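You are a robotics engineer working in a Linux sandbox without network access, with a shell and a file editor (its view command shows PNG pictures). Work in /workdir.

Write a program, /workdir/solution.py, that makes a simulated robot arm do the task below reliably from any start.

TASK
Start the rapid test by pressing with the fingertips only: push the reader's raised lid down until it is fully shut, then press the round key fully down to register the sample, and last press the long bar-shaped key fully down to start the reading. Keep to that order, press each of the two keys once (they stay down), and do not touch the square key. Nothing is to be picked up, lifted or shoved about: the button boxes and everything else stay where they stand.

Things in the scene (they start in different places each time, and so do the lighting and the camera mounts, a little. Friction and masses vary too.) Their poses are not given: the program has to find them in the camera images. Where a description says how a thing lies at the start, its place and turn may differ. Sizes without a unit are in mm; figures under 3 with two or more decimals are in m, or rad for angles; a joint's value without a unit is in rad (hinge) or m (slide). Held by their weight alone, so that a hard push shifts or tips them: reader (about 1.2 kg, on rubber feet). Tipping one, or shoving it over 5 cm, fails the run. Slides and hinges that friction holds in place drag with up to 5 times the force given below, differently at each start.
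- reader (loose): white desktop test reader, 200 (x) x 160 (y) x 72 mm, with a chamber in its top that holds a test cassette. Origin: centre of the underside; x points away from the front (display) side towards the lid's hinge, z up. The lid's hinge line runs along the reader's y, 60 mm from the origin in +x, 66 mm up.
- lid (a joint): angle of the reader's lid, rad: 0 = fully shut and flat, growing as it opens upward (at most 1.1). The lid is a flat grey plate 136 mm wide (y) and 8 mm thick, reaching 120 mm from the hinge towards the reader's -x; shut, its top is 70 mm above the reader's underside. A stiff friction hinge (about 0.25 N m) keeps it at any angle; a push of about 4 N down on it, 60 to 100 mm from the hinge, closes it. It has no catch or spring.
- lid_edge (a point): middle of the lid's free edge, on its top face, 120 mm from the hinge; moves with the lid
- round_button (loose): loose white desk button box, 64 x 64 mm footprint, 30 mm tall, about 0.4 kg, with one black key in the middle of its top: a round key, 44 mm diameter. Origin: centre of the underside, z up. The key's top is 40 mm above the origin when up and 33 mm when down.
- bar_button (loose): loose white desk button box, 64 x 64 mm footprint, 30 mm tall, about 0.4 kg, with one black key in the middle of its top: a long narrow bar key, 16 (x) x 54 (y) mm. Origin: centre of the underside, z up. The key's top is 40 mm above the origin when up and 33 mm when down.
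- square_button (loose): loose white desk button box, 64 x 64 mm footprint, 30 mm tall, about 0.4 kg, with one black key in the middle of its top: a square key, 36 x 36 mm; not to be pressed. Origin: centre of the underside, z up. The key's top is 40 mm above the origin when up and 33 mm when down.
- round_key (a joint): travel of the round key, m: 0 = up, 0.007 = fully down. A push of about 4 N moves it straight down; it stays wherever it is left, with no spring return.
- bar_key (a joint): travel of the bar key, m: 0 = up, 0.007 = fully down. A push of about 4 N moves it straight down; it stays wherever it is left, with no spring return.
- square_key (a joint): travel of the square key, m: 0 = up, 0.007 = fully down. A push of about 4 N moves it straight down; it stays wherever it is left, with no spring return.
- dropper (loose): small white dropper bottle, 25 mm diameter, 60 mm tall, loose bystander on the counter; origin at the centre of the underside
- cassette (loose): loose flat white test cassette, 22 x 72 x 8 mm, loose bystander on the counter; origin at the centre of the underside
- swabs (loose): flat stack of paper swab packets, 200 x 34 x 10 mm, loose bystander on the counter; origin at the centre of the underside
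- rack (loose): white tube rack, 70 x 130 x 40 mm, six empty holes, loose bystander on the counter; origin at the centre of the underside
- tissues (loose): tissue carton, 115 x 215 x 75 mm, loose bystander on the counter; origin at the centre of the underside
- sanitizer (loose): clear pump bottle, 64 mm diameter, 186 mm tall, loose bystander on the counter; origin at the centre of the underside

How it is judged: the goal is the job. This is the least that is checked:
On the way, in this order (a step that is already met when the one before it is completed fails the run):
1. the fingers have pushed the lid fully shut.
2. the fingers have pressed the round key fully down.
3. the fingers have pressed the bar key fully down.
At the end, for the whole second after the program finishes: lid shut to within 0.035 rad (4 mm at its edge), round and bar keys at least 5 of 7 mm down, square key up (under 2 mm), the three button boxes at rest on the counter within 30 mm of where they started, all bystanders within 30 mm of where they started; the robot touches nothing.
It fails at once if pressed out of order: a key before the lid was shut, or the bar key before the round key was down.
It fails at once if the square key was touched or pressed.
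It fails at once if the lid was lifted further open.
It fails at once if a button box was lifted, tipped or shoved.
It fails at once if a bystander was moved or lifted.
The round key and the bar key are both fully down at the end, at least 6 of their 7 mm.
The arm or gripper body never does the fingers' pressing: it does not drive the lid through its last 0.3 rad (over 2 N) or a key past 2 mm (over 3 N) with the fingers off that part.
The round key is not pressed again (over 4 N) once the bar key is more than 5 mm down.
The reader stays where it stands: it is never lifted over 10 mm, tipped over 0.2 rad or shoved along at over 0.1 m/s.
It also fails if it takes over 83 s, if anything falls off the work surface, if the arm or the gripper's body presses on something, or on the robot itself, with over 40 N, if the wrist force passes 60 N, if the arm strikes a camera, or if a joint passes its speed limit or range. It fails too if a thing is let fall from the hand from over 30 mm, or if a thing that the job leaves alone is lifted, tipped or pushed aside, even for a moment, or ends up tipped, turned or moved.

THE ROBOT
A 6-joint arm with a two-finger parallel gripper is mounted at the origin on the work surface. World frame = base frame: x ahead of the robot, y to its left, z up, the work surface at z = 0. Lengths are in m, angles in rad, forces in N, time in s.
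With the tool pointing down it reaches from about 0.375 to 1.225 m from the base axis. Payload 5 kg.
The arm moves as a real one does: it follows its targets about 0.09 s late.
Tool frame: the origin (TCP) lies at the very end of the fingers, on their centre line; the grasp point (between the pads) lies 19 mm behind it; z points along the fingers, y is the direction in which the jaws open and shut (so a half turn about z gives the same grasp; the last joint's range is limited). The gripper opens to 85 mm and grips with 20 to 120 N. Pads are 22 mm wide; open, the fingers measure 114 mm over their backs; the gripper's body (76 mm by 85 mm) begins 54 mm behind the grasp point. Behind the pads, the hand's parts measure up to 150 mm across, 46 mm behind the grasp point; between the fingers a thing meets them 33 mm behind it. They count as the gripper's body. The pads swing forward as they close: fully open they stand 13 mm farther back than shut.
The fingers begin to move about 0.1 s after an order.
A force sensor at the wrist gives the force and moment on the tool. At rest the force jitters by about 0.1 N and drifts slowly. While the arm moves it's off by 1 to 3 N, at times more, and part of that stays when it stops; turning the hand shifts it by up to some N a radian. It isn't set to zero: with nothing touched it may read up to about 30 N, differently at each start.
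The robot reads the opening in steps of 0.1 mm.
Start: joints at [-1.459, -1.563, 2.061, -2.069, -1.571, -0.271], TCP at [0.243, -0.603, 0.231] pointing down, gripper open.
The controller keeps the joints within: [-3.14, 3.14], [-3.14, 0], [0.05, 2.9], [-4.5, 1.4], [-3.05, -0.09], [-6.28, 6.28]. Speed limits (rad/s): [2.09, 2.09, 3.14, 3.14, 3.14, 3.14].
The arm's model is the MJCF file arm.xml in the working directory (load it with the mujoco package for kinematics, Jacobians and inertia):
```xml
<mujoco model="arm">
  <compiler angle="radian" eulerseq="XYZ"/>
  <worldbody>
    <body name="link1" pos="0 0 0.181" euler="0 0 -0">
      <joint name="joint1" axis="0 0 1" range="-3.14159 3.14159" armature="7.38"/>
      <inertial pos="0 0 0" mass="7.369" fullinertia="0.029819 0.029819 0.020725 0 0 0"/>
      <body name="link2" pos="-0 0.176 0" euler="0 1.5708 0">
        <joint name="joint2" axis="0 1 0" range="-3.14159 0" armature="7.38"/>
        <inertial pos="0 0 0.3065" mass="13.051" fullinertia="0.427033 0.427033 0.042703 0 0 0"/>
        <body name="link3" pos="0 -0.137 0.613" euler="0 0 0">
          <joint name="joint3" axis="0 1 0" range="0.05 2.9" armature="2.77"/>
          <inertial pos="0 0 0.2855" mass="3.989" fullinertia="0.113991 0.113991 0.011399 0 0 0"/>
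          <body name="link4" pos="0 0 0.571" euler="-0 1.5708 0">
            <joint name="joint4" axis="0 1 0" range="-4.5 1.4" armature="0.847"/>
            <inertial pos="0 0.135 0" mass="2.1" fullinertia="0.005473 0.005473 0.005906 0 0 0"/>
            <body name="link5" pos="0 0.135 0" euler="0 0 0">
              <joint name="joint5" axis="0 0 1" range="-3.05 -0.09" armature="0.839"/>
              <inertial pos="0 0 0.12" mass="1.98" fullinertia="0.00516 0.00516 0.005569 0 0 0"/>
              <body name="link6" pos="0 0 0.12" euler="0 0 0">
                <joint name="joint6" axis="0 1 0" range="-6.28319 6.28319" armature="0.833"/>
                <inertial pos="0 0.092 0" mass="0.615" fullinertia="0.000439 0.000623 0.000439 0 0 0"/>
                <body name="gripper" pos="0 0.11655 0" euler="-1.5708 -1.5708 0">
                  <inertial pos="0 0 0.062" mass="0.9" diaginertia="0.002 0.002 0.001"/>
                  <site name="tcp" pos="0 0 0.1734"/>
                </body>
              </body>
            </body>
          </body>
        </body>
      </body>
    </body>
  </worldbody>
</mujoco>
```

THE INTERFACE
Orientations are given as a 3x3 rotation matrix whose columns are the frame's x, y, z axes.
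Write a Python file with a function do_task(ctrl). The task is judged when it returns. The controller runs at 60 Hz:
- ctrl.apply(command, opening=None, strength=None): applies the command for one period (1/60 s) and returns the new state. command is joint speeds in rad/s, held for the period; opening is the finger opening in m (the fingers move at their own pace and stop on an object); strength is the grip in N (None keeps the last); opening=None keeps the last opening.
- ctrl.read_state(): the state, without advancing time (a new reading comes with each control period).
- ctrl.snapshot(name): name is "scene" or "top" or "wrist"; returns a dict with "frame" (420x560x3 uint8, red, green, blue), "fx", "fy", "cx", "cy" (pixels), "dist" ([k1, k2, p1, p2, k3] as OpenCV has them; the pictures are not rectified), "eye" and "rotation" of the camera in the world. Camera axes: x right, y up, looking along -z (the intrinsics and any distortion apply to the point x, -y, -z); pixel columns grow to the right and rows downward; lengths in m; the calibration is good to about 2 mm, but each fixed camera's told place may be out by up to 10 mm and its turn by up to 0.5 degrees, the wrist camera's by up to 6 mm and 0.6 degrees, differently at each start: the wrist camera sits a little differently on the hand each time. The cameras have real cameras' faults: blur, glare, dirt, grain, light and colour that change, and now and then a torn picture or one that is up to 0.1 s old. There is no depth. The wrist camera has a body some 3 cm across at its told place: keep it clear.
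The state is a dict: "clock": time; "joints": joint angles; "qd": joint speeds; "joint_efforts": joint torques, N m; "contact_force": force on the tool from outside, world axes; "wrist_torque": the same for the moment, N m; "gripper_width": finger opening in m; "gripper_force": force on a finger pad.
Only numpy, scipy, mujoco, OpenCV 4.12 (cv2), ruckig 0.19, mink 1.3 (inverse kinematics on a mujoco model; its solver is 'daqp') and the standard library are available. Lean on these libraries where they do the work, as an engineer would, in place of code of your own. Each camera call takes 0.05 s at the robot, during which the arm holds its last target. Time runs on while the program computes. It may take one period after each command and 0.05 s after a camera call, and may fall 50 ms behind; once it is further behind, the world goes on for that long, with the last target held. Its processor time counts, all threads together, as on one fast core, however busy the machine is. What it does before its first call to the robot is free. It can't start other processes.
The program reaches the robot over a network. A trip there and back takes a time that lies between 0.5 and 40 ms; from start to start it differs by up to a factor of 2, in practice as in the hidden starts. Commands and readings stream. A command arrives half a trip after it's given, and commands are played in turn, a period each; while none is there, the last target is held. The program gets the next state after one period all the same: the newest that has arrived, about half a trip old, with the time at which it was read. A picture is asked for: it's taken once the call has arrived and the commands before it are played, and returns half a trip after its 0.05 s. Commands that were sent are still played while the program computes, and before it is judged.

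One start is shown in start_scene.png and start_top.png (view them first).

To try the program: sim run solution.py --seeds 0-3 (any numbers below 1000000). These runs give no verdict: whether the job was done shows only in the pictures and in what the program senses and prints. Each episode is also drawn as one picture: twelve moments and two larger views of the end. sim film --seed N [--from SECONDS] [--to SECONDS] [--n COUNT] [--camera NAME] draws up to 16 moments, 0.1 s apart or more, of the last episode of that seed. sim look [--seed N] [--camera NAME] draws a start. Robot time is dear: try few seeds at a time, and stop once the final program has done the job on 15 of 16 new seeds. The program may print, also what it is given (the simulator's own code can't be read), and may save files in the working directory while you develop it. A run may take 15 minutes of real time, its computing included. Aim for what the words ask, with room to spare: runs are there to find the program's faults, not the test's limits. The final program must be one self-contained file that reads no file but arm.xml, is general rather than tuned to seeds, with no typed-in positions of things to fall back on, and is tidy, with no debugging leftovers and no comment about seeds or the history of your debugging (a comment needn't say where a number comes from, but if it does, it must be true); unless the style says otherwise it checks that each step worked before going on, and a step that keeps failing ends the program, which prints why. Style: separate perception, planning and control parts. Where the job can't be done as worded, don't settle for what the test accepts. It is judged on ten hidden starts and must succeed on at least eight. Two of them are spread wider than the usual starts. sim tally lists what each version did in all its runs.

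View /workdir/start_scene.png

View /workdir/start_top.png

```bash
cd /workdir; ls -la; sim --help; sim run --help; sim look --help; sim film --help; nproc; python -V
```

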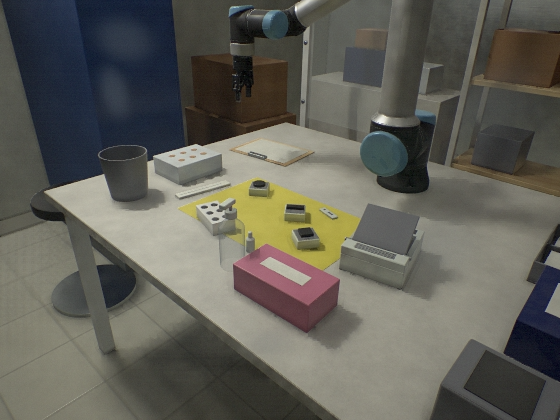

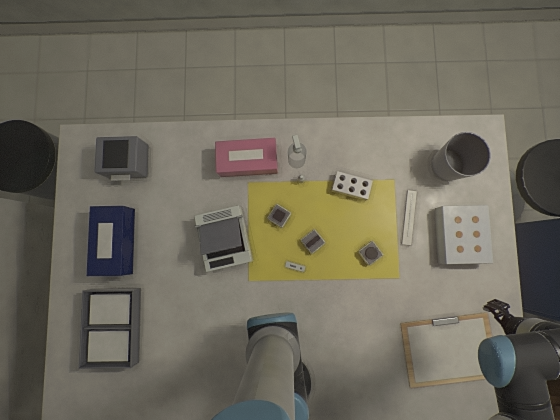

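```text
total 600
drwxr-xr-x  3 agent agent   4096 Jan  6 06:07 .
drwxr-xr-x 23 root  root    4096 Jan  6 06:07 ..
-rw-r--r--  1 agent agent   1916 Jan  1  1970 arm.xml
drwxr-xr-x  2 agent agent   4096 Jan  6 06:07 pics
-rw-r--r--  1 agent agent 326887 Jan  1  1970 start_scene.png
-rw-r--r--  1 agent agent 268517 Jan  1  1970 start_top.png
usage: sim [-h] {run,look,film,tally} ...

positional arguments:
  {run,look,film,tally}

options:
  -h, --help            show this help message and exit
usage: sim run [-h] [--seeds SEEDS] [--film] program

positional arguments:
  program

options:
  -h, --help     show this help message and exit
  --seeds SEEDS
  --film
usage: sim look [-h] [--seed SEED] [--camera CAMERA]

options:
  -h, --help       show this help message and exit
  --seed SEED
  --camera CAMERA
usage: sim film [-h] [--seed SEED] [--from START] [--to STOP] [--n N]
                [--camera CAMERA]

options:
  -h, --help       show this help message and exit
  --seed SEED
  --from START
  --to STOP
  --n N
  --camera CAMERA
4
Python 3.13.15
```

```bash
cd /workdir; for s in 1 2 3 4 5 6; do sim look --seed $s --camera top; done; sim look --seed 1; sim look --seed 1 --camera wrist; ls pics; sim tally
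```

```text
picture: /workdir/pics/look_1.png
picture: /workdir/pics/look_2.png
picture: /workdir/pics/look_3.png
picture: /workdir/pics/look_4.png
picture: /workdir/pics/look_5.png
picture: /workdir/pics/look_6.png
picture: /workdir/pics/look_7.png
picture: /workdir/pics/look_8.png
look_1.png
look_2.png
look_3.png
look_4.png
look_5.png
look_6.png
look_7.png
look_8.png
no runs yet
```

```bash
cd /workdir; python -c "
import cv2,numpy as np
ims=[cv2.imread(f'pics/look_{i}.png') for i in range(1,9)]
print([i.shape for i in ims])
ims=[cv2.resize(i,(560,420)) for i in ims]+[np.zeros((420,560,3),np.uint8)]
cv2.imwrite('m.png',np.vstack([np.hstack(ims[i:i+3]) for i in (0,3,6)]))"
```

View /workdir/m.png

```text
[(420, 560, 3), (420, 560, 3), (420, 560, 3), (420, 560, 3), (420, 560, 3), (420, 560, 3), (420, 560, 3), (420, 560, 3)]
```

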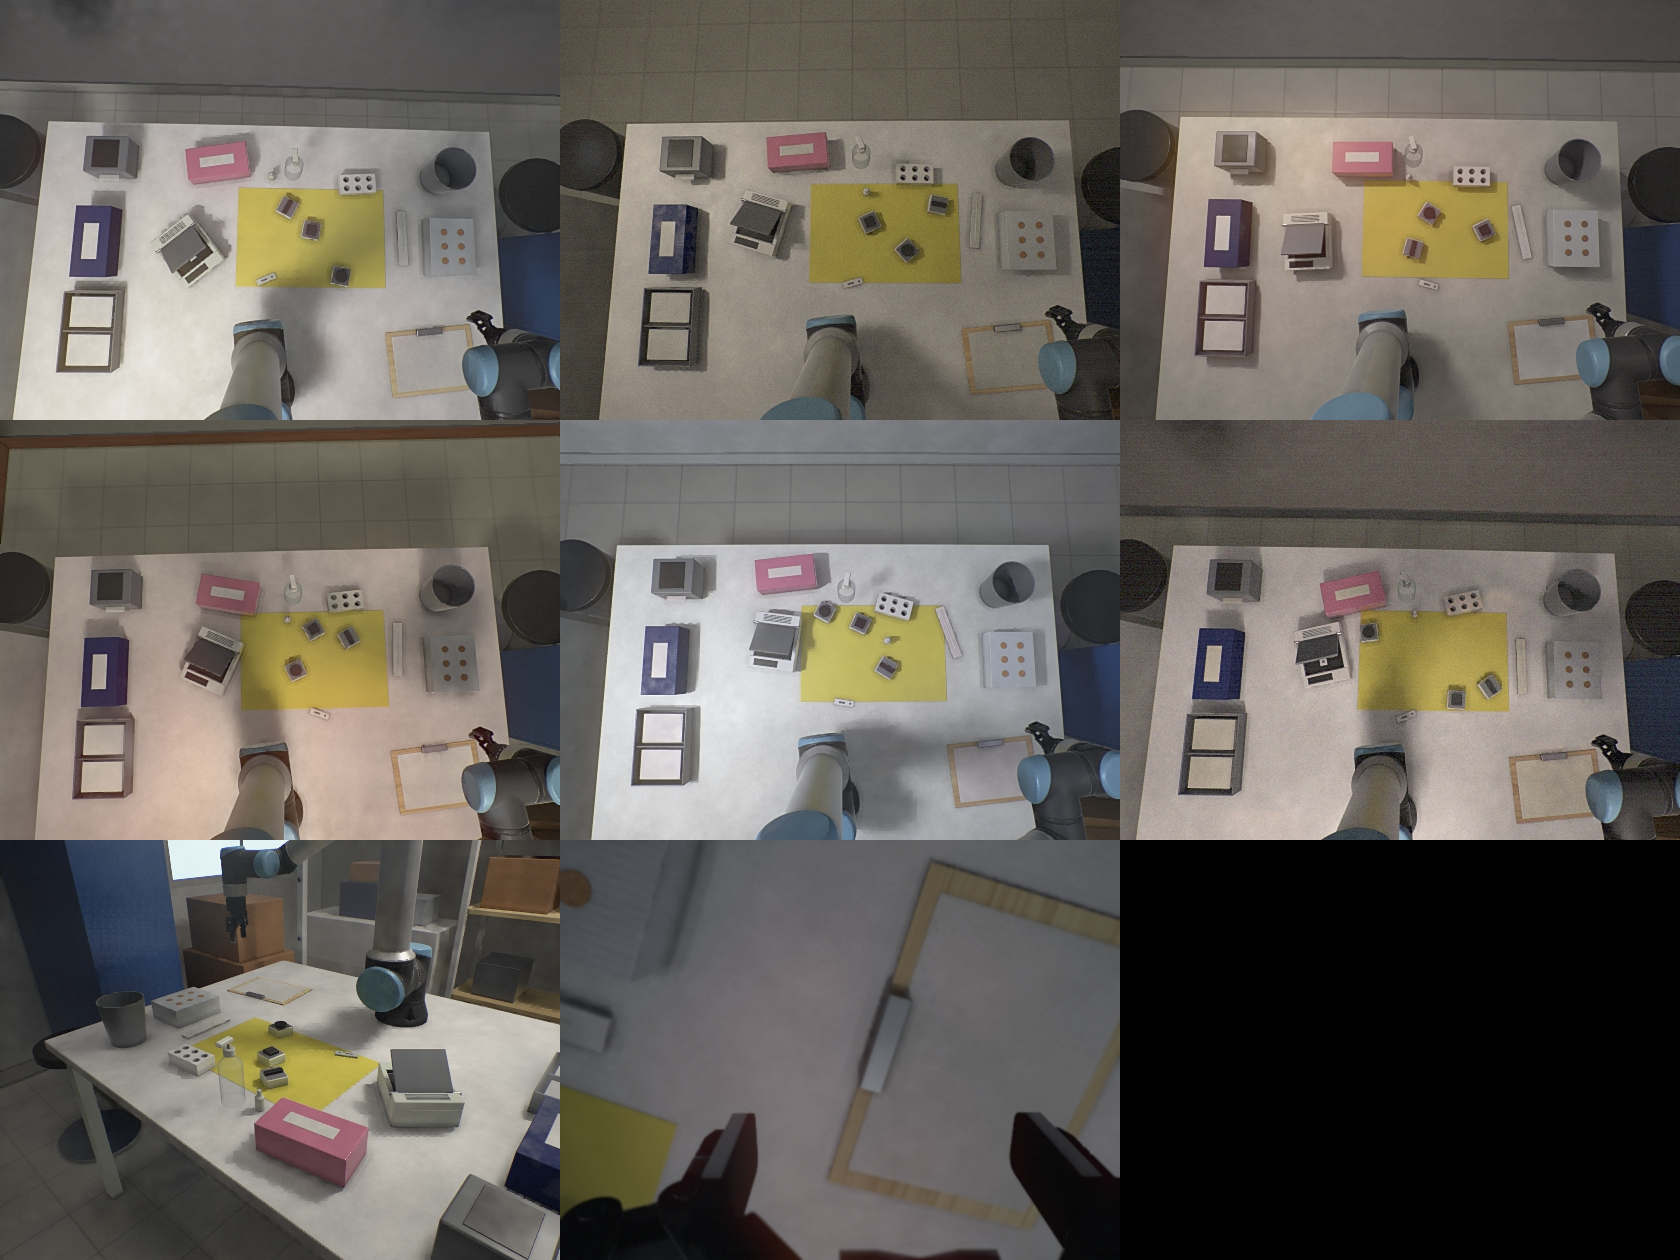

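```bash
cd /workdir; mkdir -p data; cat > probe.py <<'E'
import numpy as np, pickle, mujoco
np.set_printoptions(precision=4,suppress=True)
def do_task(ctrl):
    s=ctrl.read_state(); print(s)
    m=mujoco.MjModel.from_xml_path('arm.xml'); d=mujoco.MjData(m); d.qpos[:]=s['joints']; mujoco.mj_kinematics(m,d)
    p=d.site_xpos[0];R=d.site_xmat[0].reshape(3,3);print(p,R)
    for n in ('top','scene','wrist'):
        c=ctrl.snapshot(n); print(n,{k:v for k,v in c.items() if k!='frame'})
    print(R.T@(np.array(c['eye'])-p),R.T@np.array(c['rotation']))
E
sim run probe.py --seeds 0
```

```text
seed 0: ran (1.47 s)
  peaks (forces smoothed over 0.04 s; joint_speed as a share of its limit): {'wrist_N': 0.03, 'joint_speed': 0.0}
  printed:
    {'clock': 0.0, 'joints': array([-1.459 , -1.5633,  2.0612, -2.0688, -1.5708, -0.271 ]), 'qd': array([ 0.0015, -0.0006, -0.0021, -0.0013, -0.0018, -0.0001]), 'joint_efforts': array([  0.0082, -42.043 , -41.4678,  -4.1217,  -0.0085,   0.0022]), 'contact_force': array([  8.2266,  15.894 , -26.6276]), 'wrist_torque': array([ 0.5182, -0.0296,  0.1437]), 'gripper_force': 0.0, 'gripper_width': 0.08541}
    [ 0.2428 -0.603   0.2313] [[ 0.3735 -0.9276  0.    ]
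     [-0.9276 -0.3735 -0.0001]
     [ 0.0001  0.     -1.    ]]
    top {'fx': 342.69374999999997, 'fy': 342.26500000000004, 'cx': 286.12375, 'cy': 211.53875000000002, 'dist': array([-0.0529,  0.0621,  0.0002,  0.0004, -0.021 ]), 'eye': array([ 0.4483, -0.0424,  1.2598]), 'rotation': array([[ 0.0082,  0.9911, -0.1329],
           [-1.    ,  0.0081, -0.0014],
           [-0.0003,  0.1329,  0.9911]])}
    scene {'fx': 403.42750000000007, 'fy': 403.2991666666667, 'cx': 281.775, 'cy': 209.22583333333333, 'dist': array([ 0.0076, -0.0499, -0.0001, -0.0005,  0.0331]), 'eye': array([1.3418, 0.5764, 0.6196]), 'rotation': array([[-0.6415, -0.3508,  0.6822],
           [ 0.767 , -0.3061,  0.5639],
           [ 0.011 ,  0.885 ,  0.4655]])}
    wrist {'fx': 431.69875, 'fy': 431.69875, 'cx': 276.805, 'cy': 189.98749999999998, 'dist': array([0., 0., 0., 0., 0.]), 'eye': array([ 0.289 , -0.665 ,  0.3742]), 'rotation': array([[-0.9277,  0.3575,  0.1078],
           [-0.3734, -0.8881, -0.268 ],
           [-0.0001, -0.2889,  0.9574]])}
    [ 0.0749 -0.0197 -0.1428] [[-0.0001  0.9574  0.2889]
     [ 1.      0.0001  0.0001]
     [ 0.0001  0.2889 -0.9574]]
1 run
```

```bash
cd /workdir; cat > ctl.py <<'E'
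import numpy as np, mujoco, mink, ruckig
DT=1/60
def tool_rotation(yaw):
    c,s=np.cos(yaw),np.sin(yaw)
    return np.array([[c,s,0],[s,-c,0],[0,0,-1.]])
class Arm:
    def __init__(self,ctrl):
        self.model=mujoco.MjModel.from_xml_path('arm.xml'); self.data=mujoco.MjData(self.model)
        self.cfg=mink.Configuration(self.model)
        self.task=mink.FrameTask('tcp','site',1.0,1.0)
        self.ctrl=ctrl; self.state=ctrl.read_state()
        self.q=np.array(self.state['joints']); self.cfg.update(self.q)
        p,R=self.fk(self.q); self.pose=np.r_[p,np.arctan2(R[1,0],R[0,0])]
    def fk(self,q):
        self.data.qpos[:]=q; mujoco.mj_kinematics(self.model,self.data)
        return self.data.site_xpos[0].copy(), self.data.site_xmat[0].reshape(3,3).copy()
    def step(self,pose):
        self.task.set_target(mink.SE3.from_rotation_and_translation(mink.SO3.from_matrix(tool_rotation(pose[3])),pose[:3]))
        for _ in range(2):
            self.cfg.integrate_inplace(mink.solve_ik(self.cfg,[self.task],DT,'daqp',1e-9),DT)
        q=self.cfg.q.copy()
        self.state=self.ctrl.apply((q-self.q)/DT,opening=0.0); self.q=q; self.pose=np.array(pose)
    def move(self,goal,v=0.45):
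        i=ruckig.InputParameter(4); i.current_position=list(self.pose); i.target_position=list(goal)
        i.max_velocity=[v]*3+[2.0]; i.max_acceleration=[1.2]*3+[6]; i.max_jerk=[8]*3+[40]; i.synchronization=ruckig.Synchronization.Phase
        t=ruckig.Trajectory(4); ruckig.Ruckig(4).calculate(i,t)
        for k in range(1,int(t.duration/DT)+2): self.step(np.array(t.at_time(min(k*DT,t.duration))[0]))
    def hold(self,T):
        for _ in range(int(T/DT)): self.step(self.pose)
E
cat ctl.py > probe.py; cat >> probe.py <<'E'
import pickle,time,os
def do_task(ctrl):
    a=Arm(ctrl); out=[]
    def snap(n,k=1):
        for _ in range(k):
            c=dict(ctrl.snapshot(n)); c['name']=n; c['tcp']=a.fk(a.state['joints']); out.append(c)
    snap('top',3); snap('scene',3)
    a.move([*a.pose[:2],0.36,a.pose[3]])
    for g in ([0.74,-0.16,0.42,0],[0.72,0.24,0.36,0],[0.62,0.22,0.28,1.57],[0.56,0.24,0.28,3.14],[0.60,-0.16,0.27,3.14]):
        a.move(g); a.hold(0.35); snap('wrist',3)
        print(a.state['clock'],a.fk(a.state['joints'])[0]-g[:3],a.state['contact_force'],a.state['gripper_width'])
    pickle.dump(out,open('data/p%d.pkl'%len(os.listdir('data')),'wb'))
E
sim run probe.py --seeds 5-6; ls data
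```

```bash
cd /workdir; mkdir -p tops; for s in $(seq 10 45); do f=$(sim look --seed $s --camera top | cut -d' ' -f2); mv $f tops/$s.png; done; python -c "
import cv2,numpy as np
ims=[cv2.imread(f'tops/{i}.png')[110:320,120:440] for i in range(10,46)]
cv2.imwrite('m.png',np.vstack([np.hstack(ims[i:i+6]) for i in range(0,36,6)]))"
```

View /workdir/m.png

```text
seed 5: ran (12.11 s)
  peaks (forces smoothed over 0.04 s; joint_speed as a share of its limit): {'wrist_N': 2.48, 'joint_speed': 0.64}
  printed:
    3.15 [ 1.08972464e-06  2.87256581e-06 -1.98487749e-05] [  3.37240938 -19.14581463  -3.7266469 ] 0.0
    5.0917 [-3.22853009e-07 -6.18674004e-06 -1.17722031e-05] [  3.57755941 -19.30583126  -3.58322694] 0.0
    6.9 [-1.22433292e-07 -4.03865480e-06 -1.58408054e-05] [  4.12562628 -20.08416496  -3.63619952] 0.0
    8.7083 [-2.22429112e-06 -4.53511264e-06 -1.11402812e-05] [  4.93538793 -19.33980226  -3.58853922] 0.0
    10.6417 [-1.44954287e-05 -1.54443796e-06 -3.31213098e-05] [  4.61714948 -19.27335901  -3.70346694] 0.0
seed 6: ran (12.1 s)
  peaks (forces smoothed over 0.04 s; joint_speed as a share of its limit): {'wrist_N': 2.49, 'joint_speed': 0.64}
  printed:
    3.15 [-1.70354127e-06  1.66950177e-05 -5.84858888e-06] [-9.14117658 20.91415805  2.43849732] 0.0
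    5.0917 [ 5.42364698e-06 -5.76223538e-08 -2.01867575e-05] [-9.74833161 20.86917156  2.33712541] 0.0
    6.9 [-7.48236633e-06  3.86134181e-05  6.36925861e-07] [-9.31499132 20.00078247  2.30626718] 0.0
    8.7 [-1.80333520e-05  9.20332730e-06 -2.24376832e-05] [-8.20968484 20.05508262  2.55043232] 0.0
    10.6333 [ 2.10833464e-06 -1.02923801e-05  1.37672621e-05] [-8.53283868 19.89214251  2.49580282] 0.0
seed 5 drawn, picture: /workdir/pics/film_3_5.png
seed 6 drawn, picture: /workdir/pics/film_3_6.png
2 run
p0.pkl
p1.pkl
```

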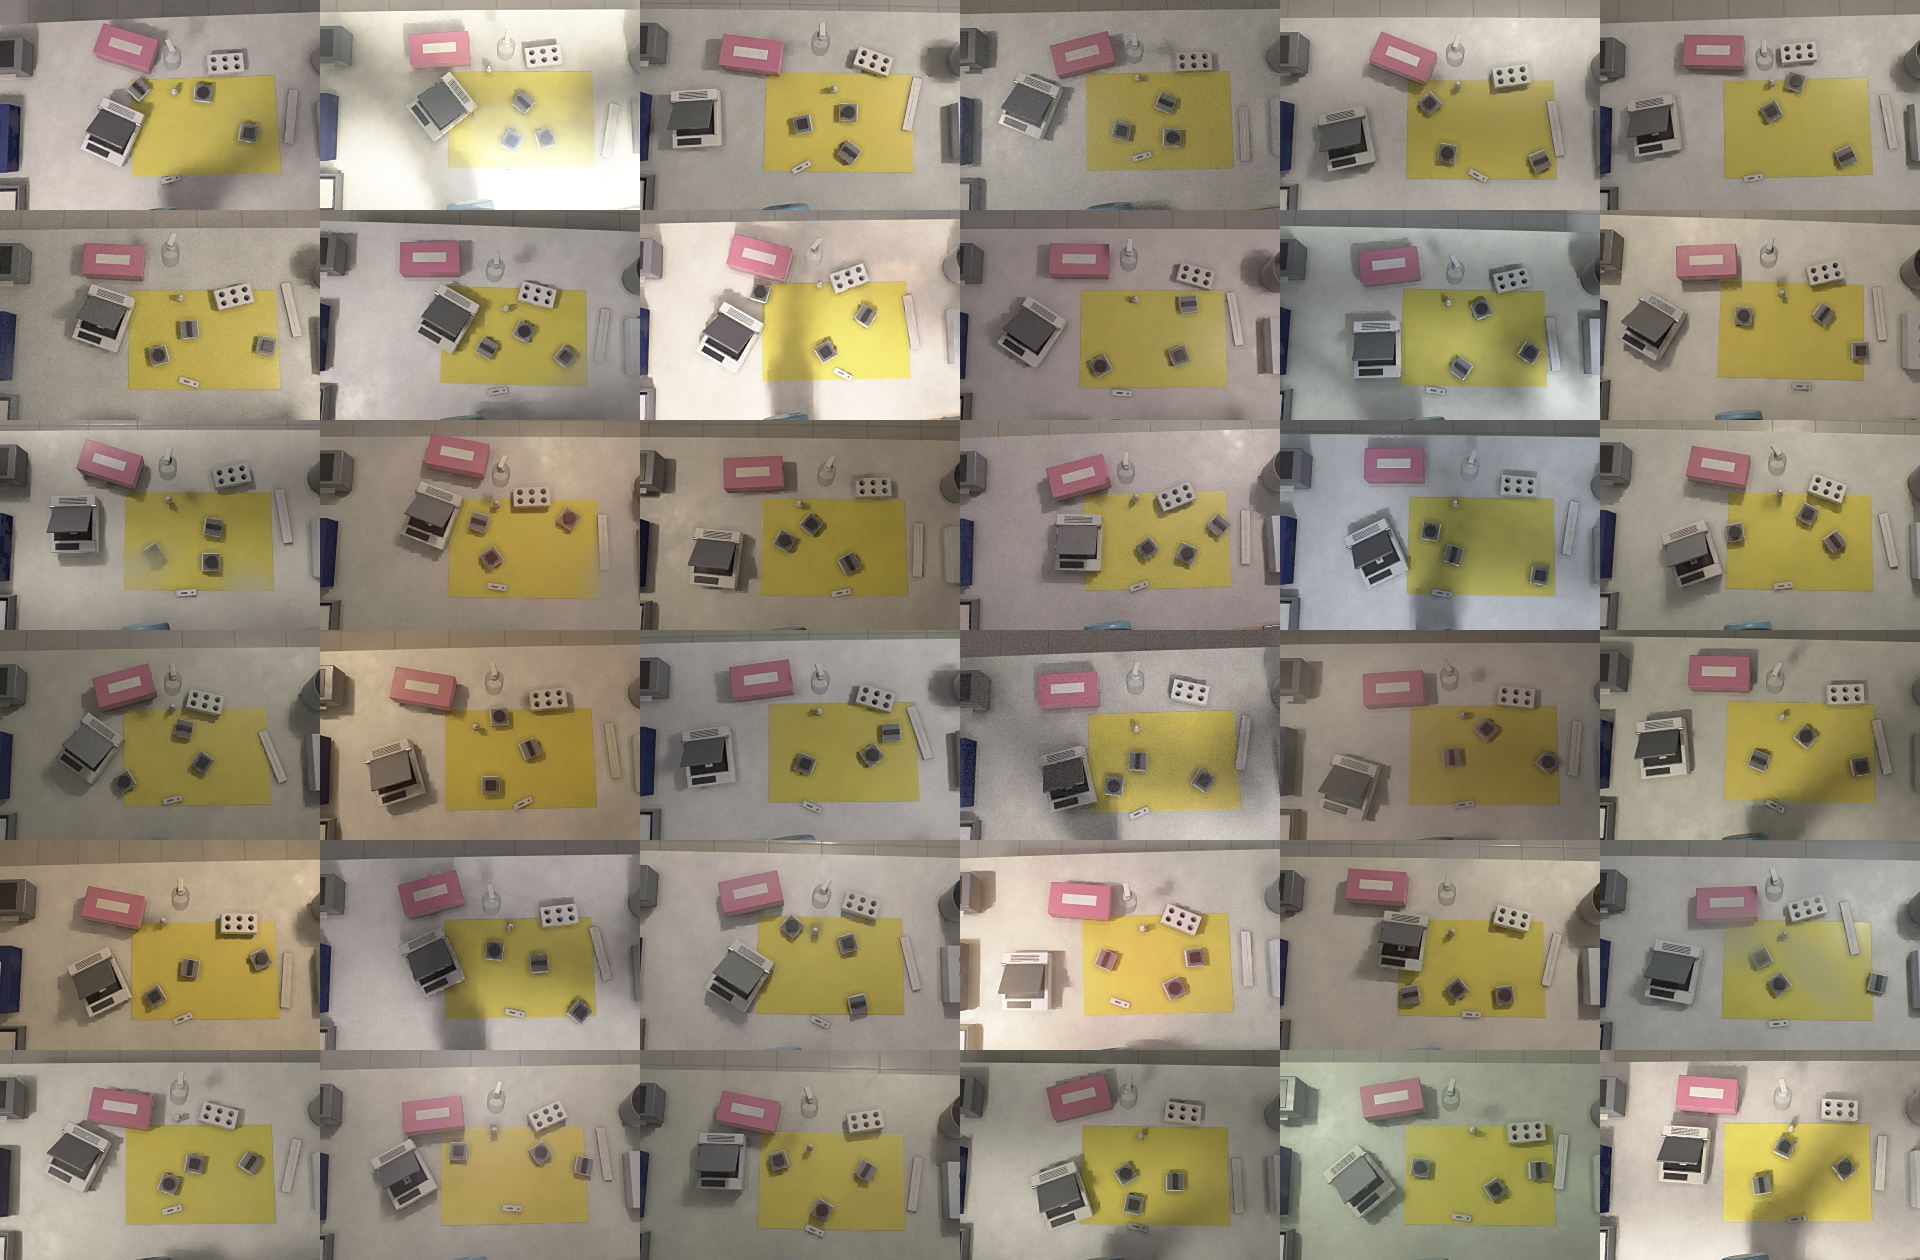

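```bash
cd /workdir; python -c "
import cv2,numpy as np,pickle
for k in (0,1):
  d=pickle.load(open(f'data/p{k}.pkl','rb'))
  ims=[cv2.resize(d[i]['frame'][...,::-1],None,fx=1.2,fy=1.2) for i in (3,6,9,12,15,18)]
  cv2.imwrite(f'm{k}.png',np.vstack([np.hstack(ims[i:i+3]) for i in (0,3)]))
  c=d[6];p,R=c['tcp'];print(R.T@(c['eye']-p),R.T@c['rotation'],c['fx'],c['cx'],c['cy'],c['dist'],d[0]['eye'],d[3]['eye'])
"
```

View /workdir/m0.png

View /workdir/m1.png

```text
[ 0.0748336  -0.01972427 -0.14283062] [[-1.18987419e-04  9.57348580e-01  2.88935430e-01]
 [ 9.99999986e-01  8.07882520e-05  1.44132201e-04]
 [ 1.14642170e-04  2.88935443e-01 -9.57348576e-01]] 431.69875 276.805 189.98749999999998 [0. 0. 0. 0. 0.] [ 0.44867292 -0.04246902  1.26941252] [1.35584117 0.60009095 0.6144752 ]
[ 0.0748497  -0.0197304  -0.14282092] [[-1.11591274e-04  9.57351159e-01  2.88926887e-01]
 [ 9.99999987e-01  7.42093722e-05  1.40336003e-04]
 [ 1.12909752e-04  2.88926899e-01 -9.57351155e-01]] 431.69875 276.805 189.98749999999998 [0. 0. 0. 0. 0.] [ 0.43871454 -0.03657105  1.2389923 ] [1.34475609 0.60770344 0.62395434]
```

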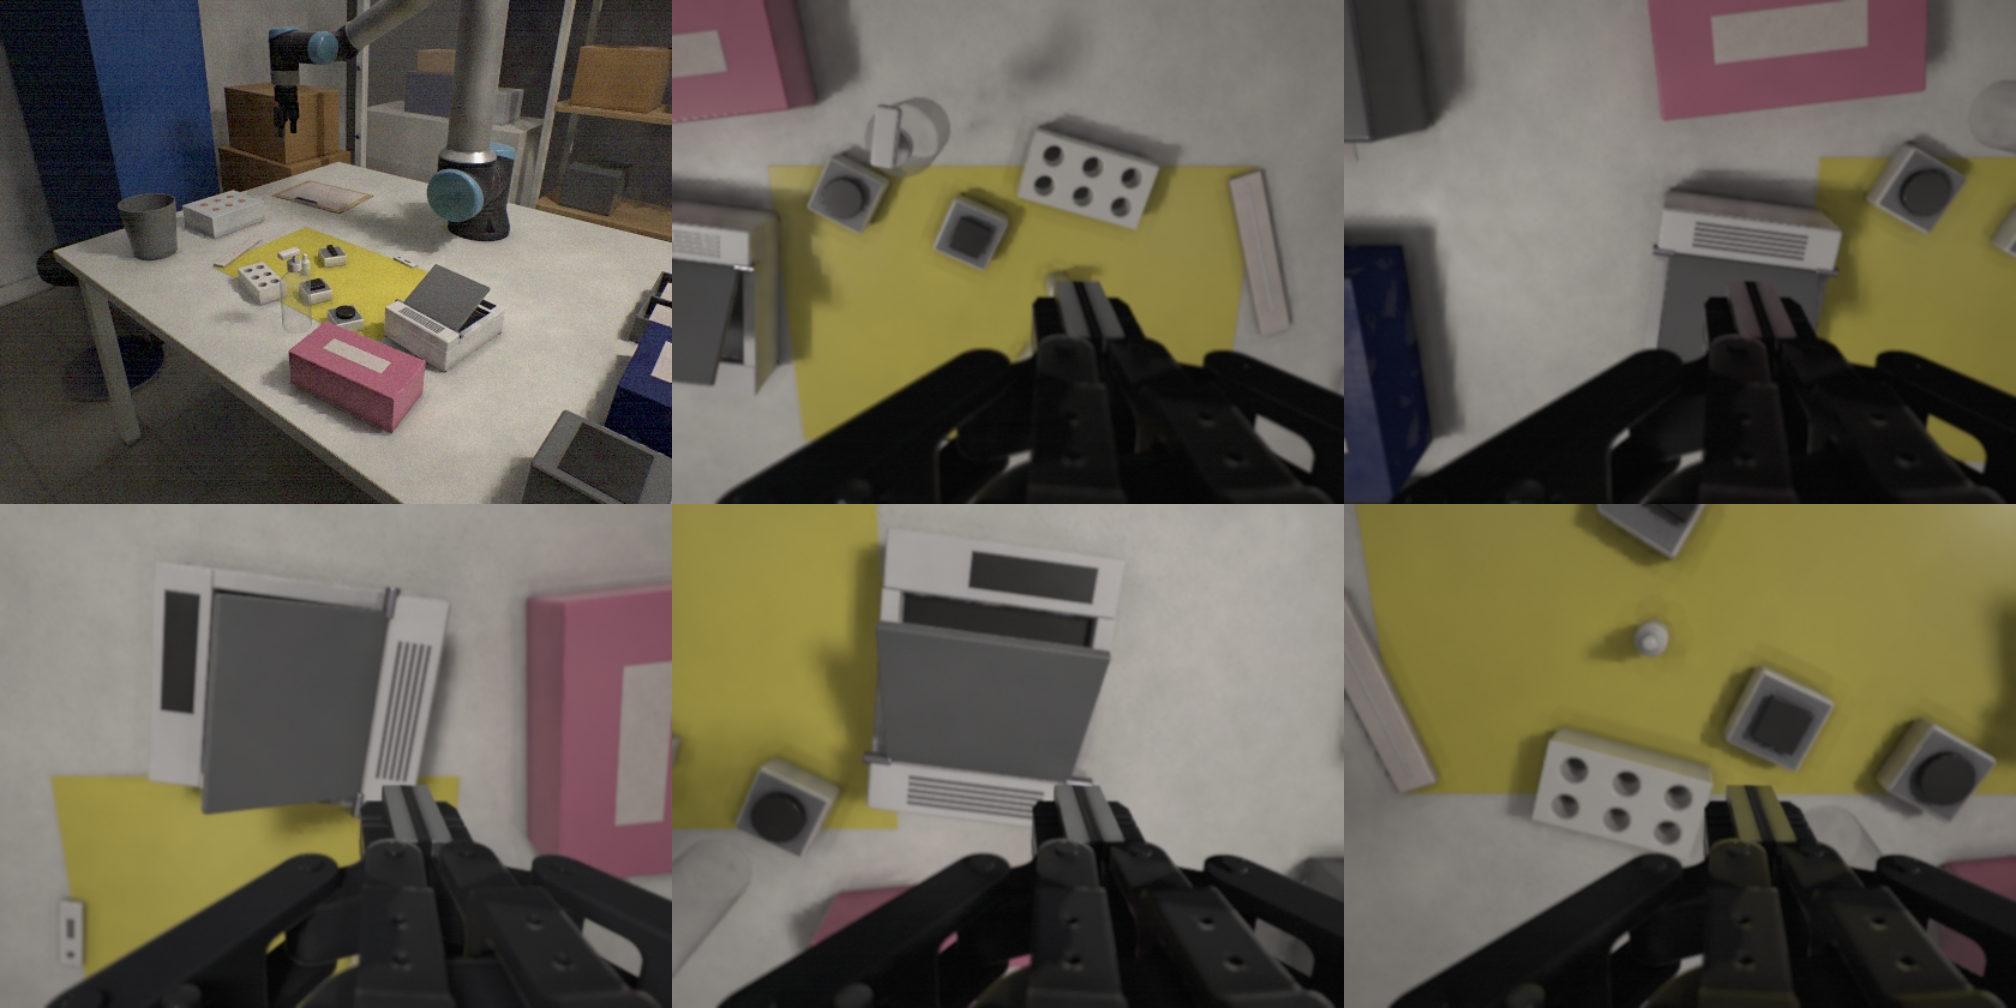

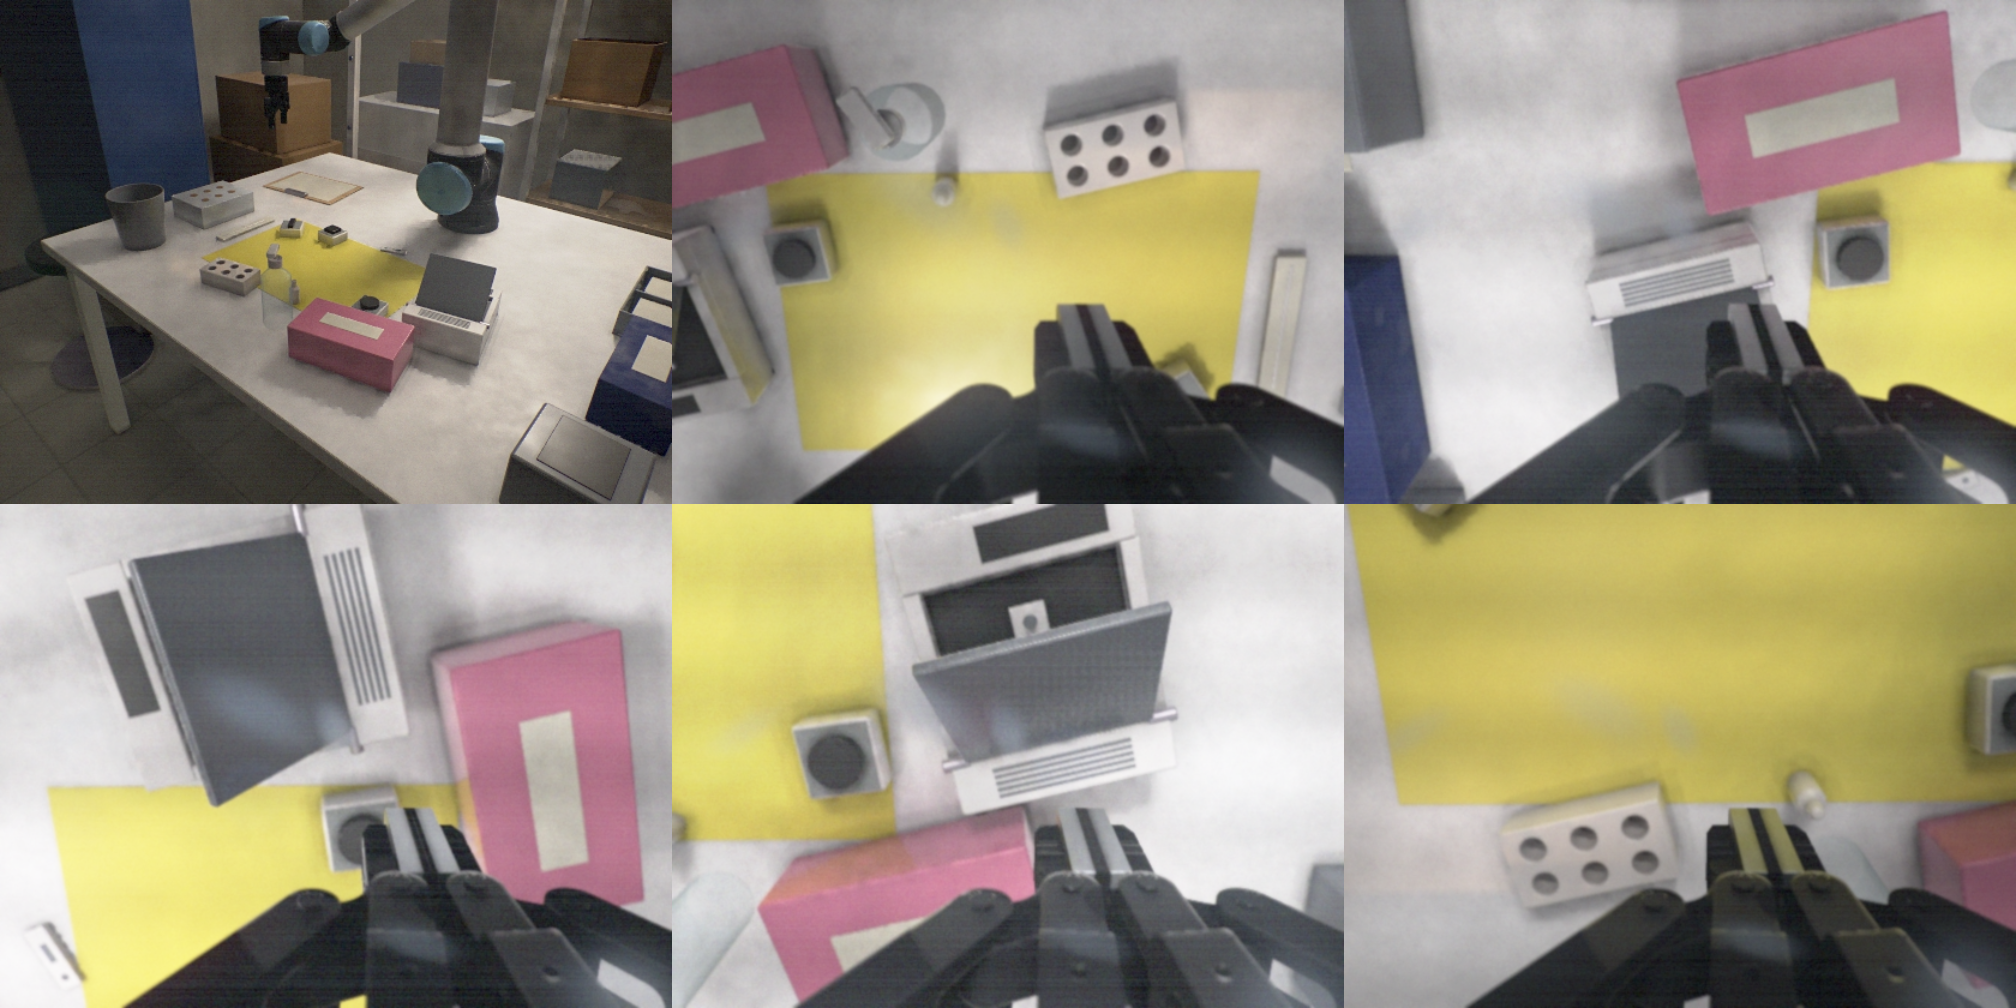

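```bash
cd /workdir; cat > meas.py <<'E'
import cv2,numpy as np,pickle
def proj(c,P):
    q=(P-c['eye'])@c['rotation']; x=q[...,0]/-q[...,2]; y=q[...,1]/q[...,2]
    k1,k2,p1,p2,k3=c['dist']; r=x*x+y*y; f=1+r*(k1+r*(k2+r*k3))
    return np.stack([c['fx']*(x*f)+c['cx'],c['fy']*y*f+c['cy']],-1)
def ortho(cs,x,y,z,yaw,half,res):
    a=np.arange(-half,half,res); U,V=np.meshgrid(a,-a); c,s=np.cos(yaw),np.sin(yaw)
    P=np.stack([x+c*U-s*V,y+s*U+c*V,0*U+z],-1); uv=proj(cs[0],P).astype(np.float32)
    f=np.median([k['frame'] for k in cs],0).astype(np.uint8)[...,::-1]
    im=cv2.remap(np.ascontiguousarray(f),uv[...,0],uv[...,1],cv2.INTER_CUBIC)
    return cv2.normalize(im,None,0,255,cv2.NORM_MINMAX)
if __name__=='__main__':
  d=pickle.load(open('data/p0.pkl','rb'));e=pickle.load(open('data/p1.pkl','rb'))
  r1=[ortho(d[12:15],.65,.245,.072,-.11,.15,.0005),ortho(d[15:18],.65,.245,.072,-.11,.15,.0005),ortho(e[15:18],.63,.26,.072,.2,.15,.0005)]
  r2=[ortho(d[0:3],.78,0,.0,0,.15,.0005),ortho(d[6:9],.78,0,.0,0,.15,.0005),ortho(d[18:21],.72,-.03,.03,0,.15,.0005)]
  cv2.imwrite('m.png',np.vstack([np.hstack(r1),np.hstack(r2)]))
E
python meas.py
```

View /workdir/m.png

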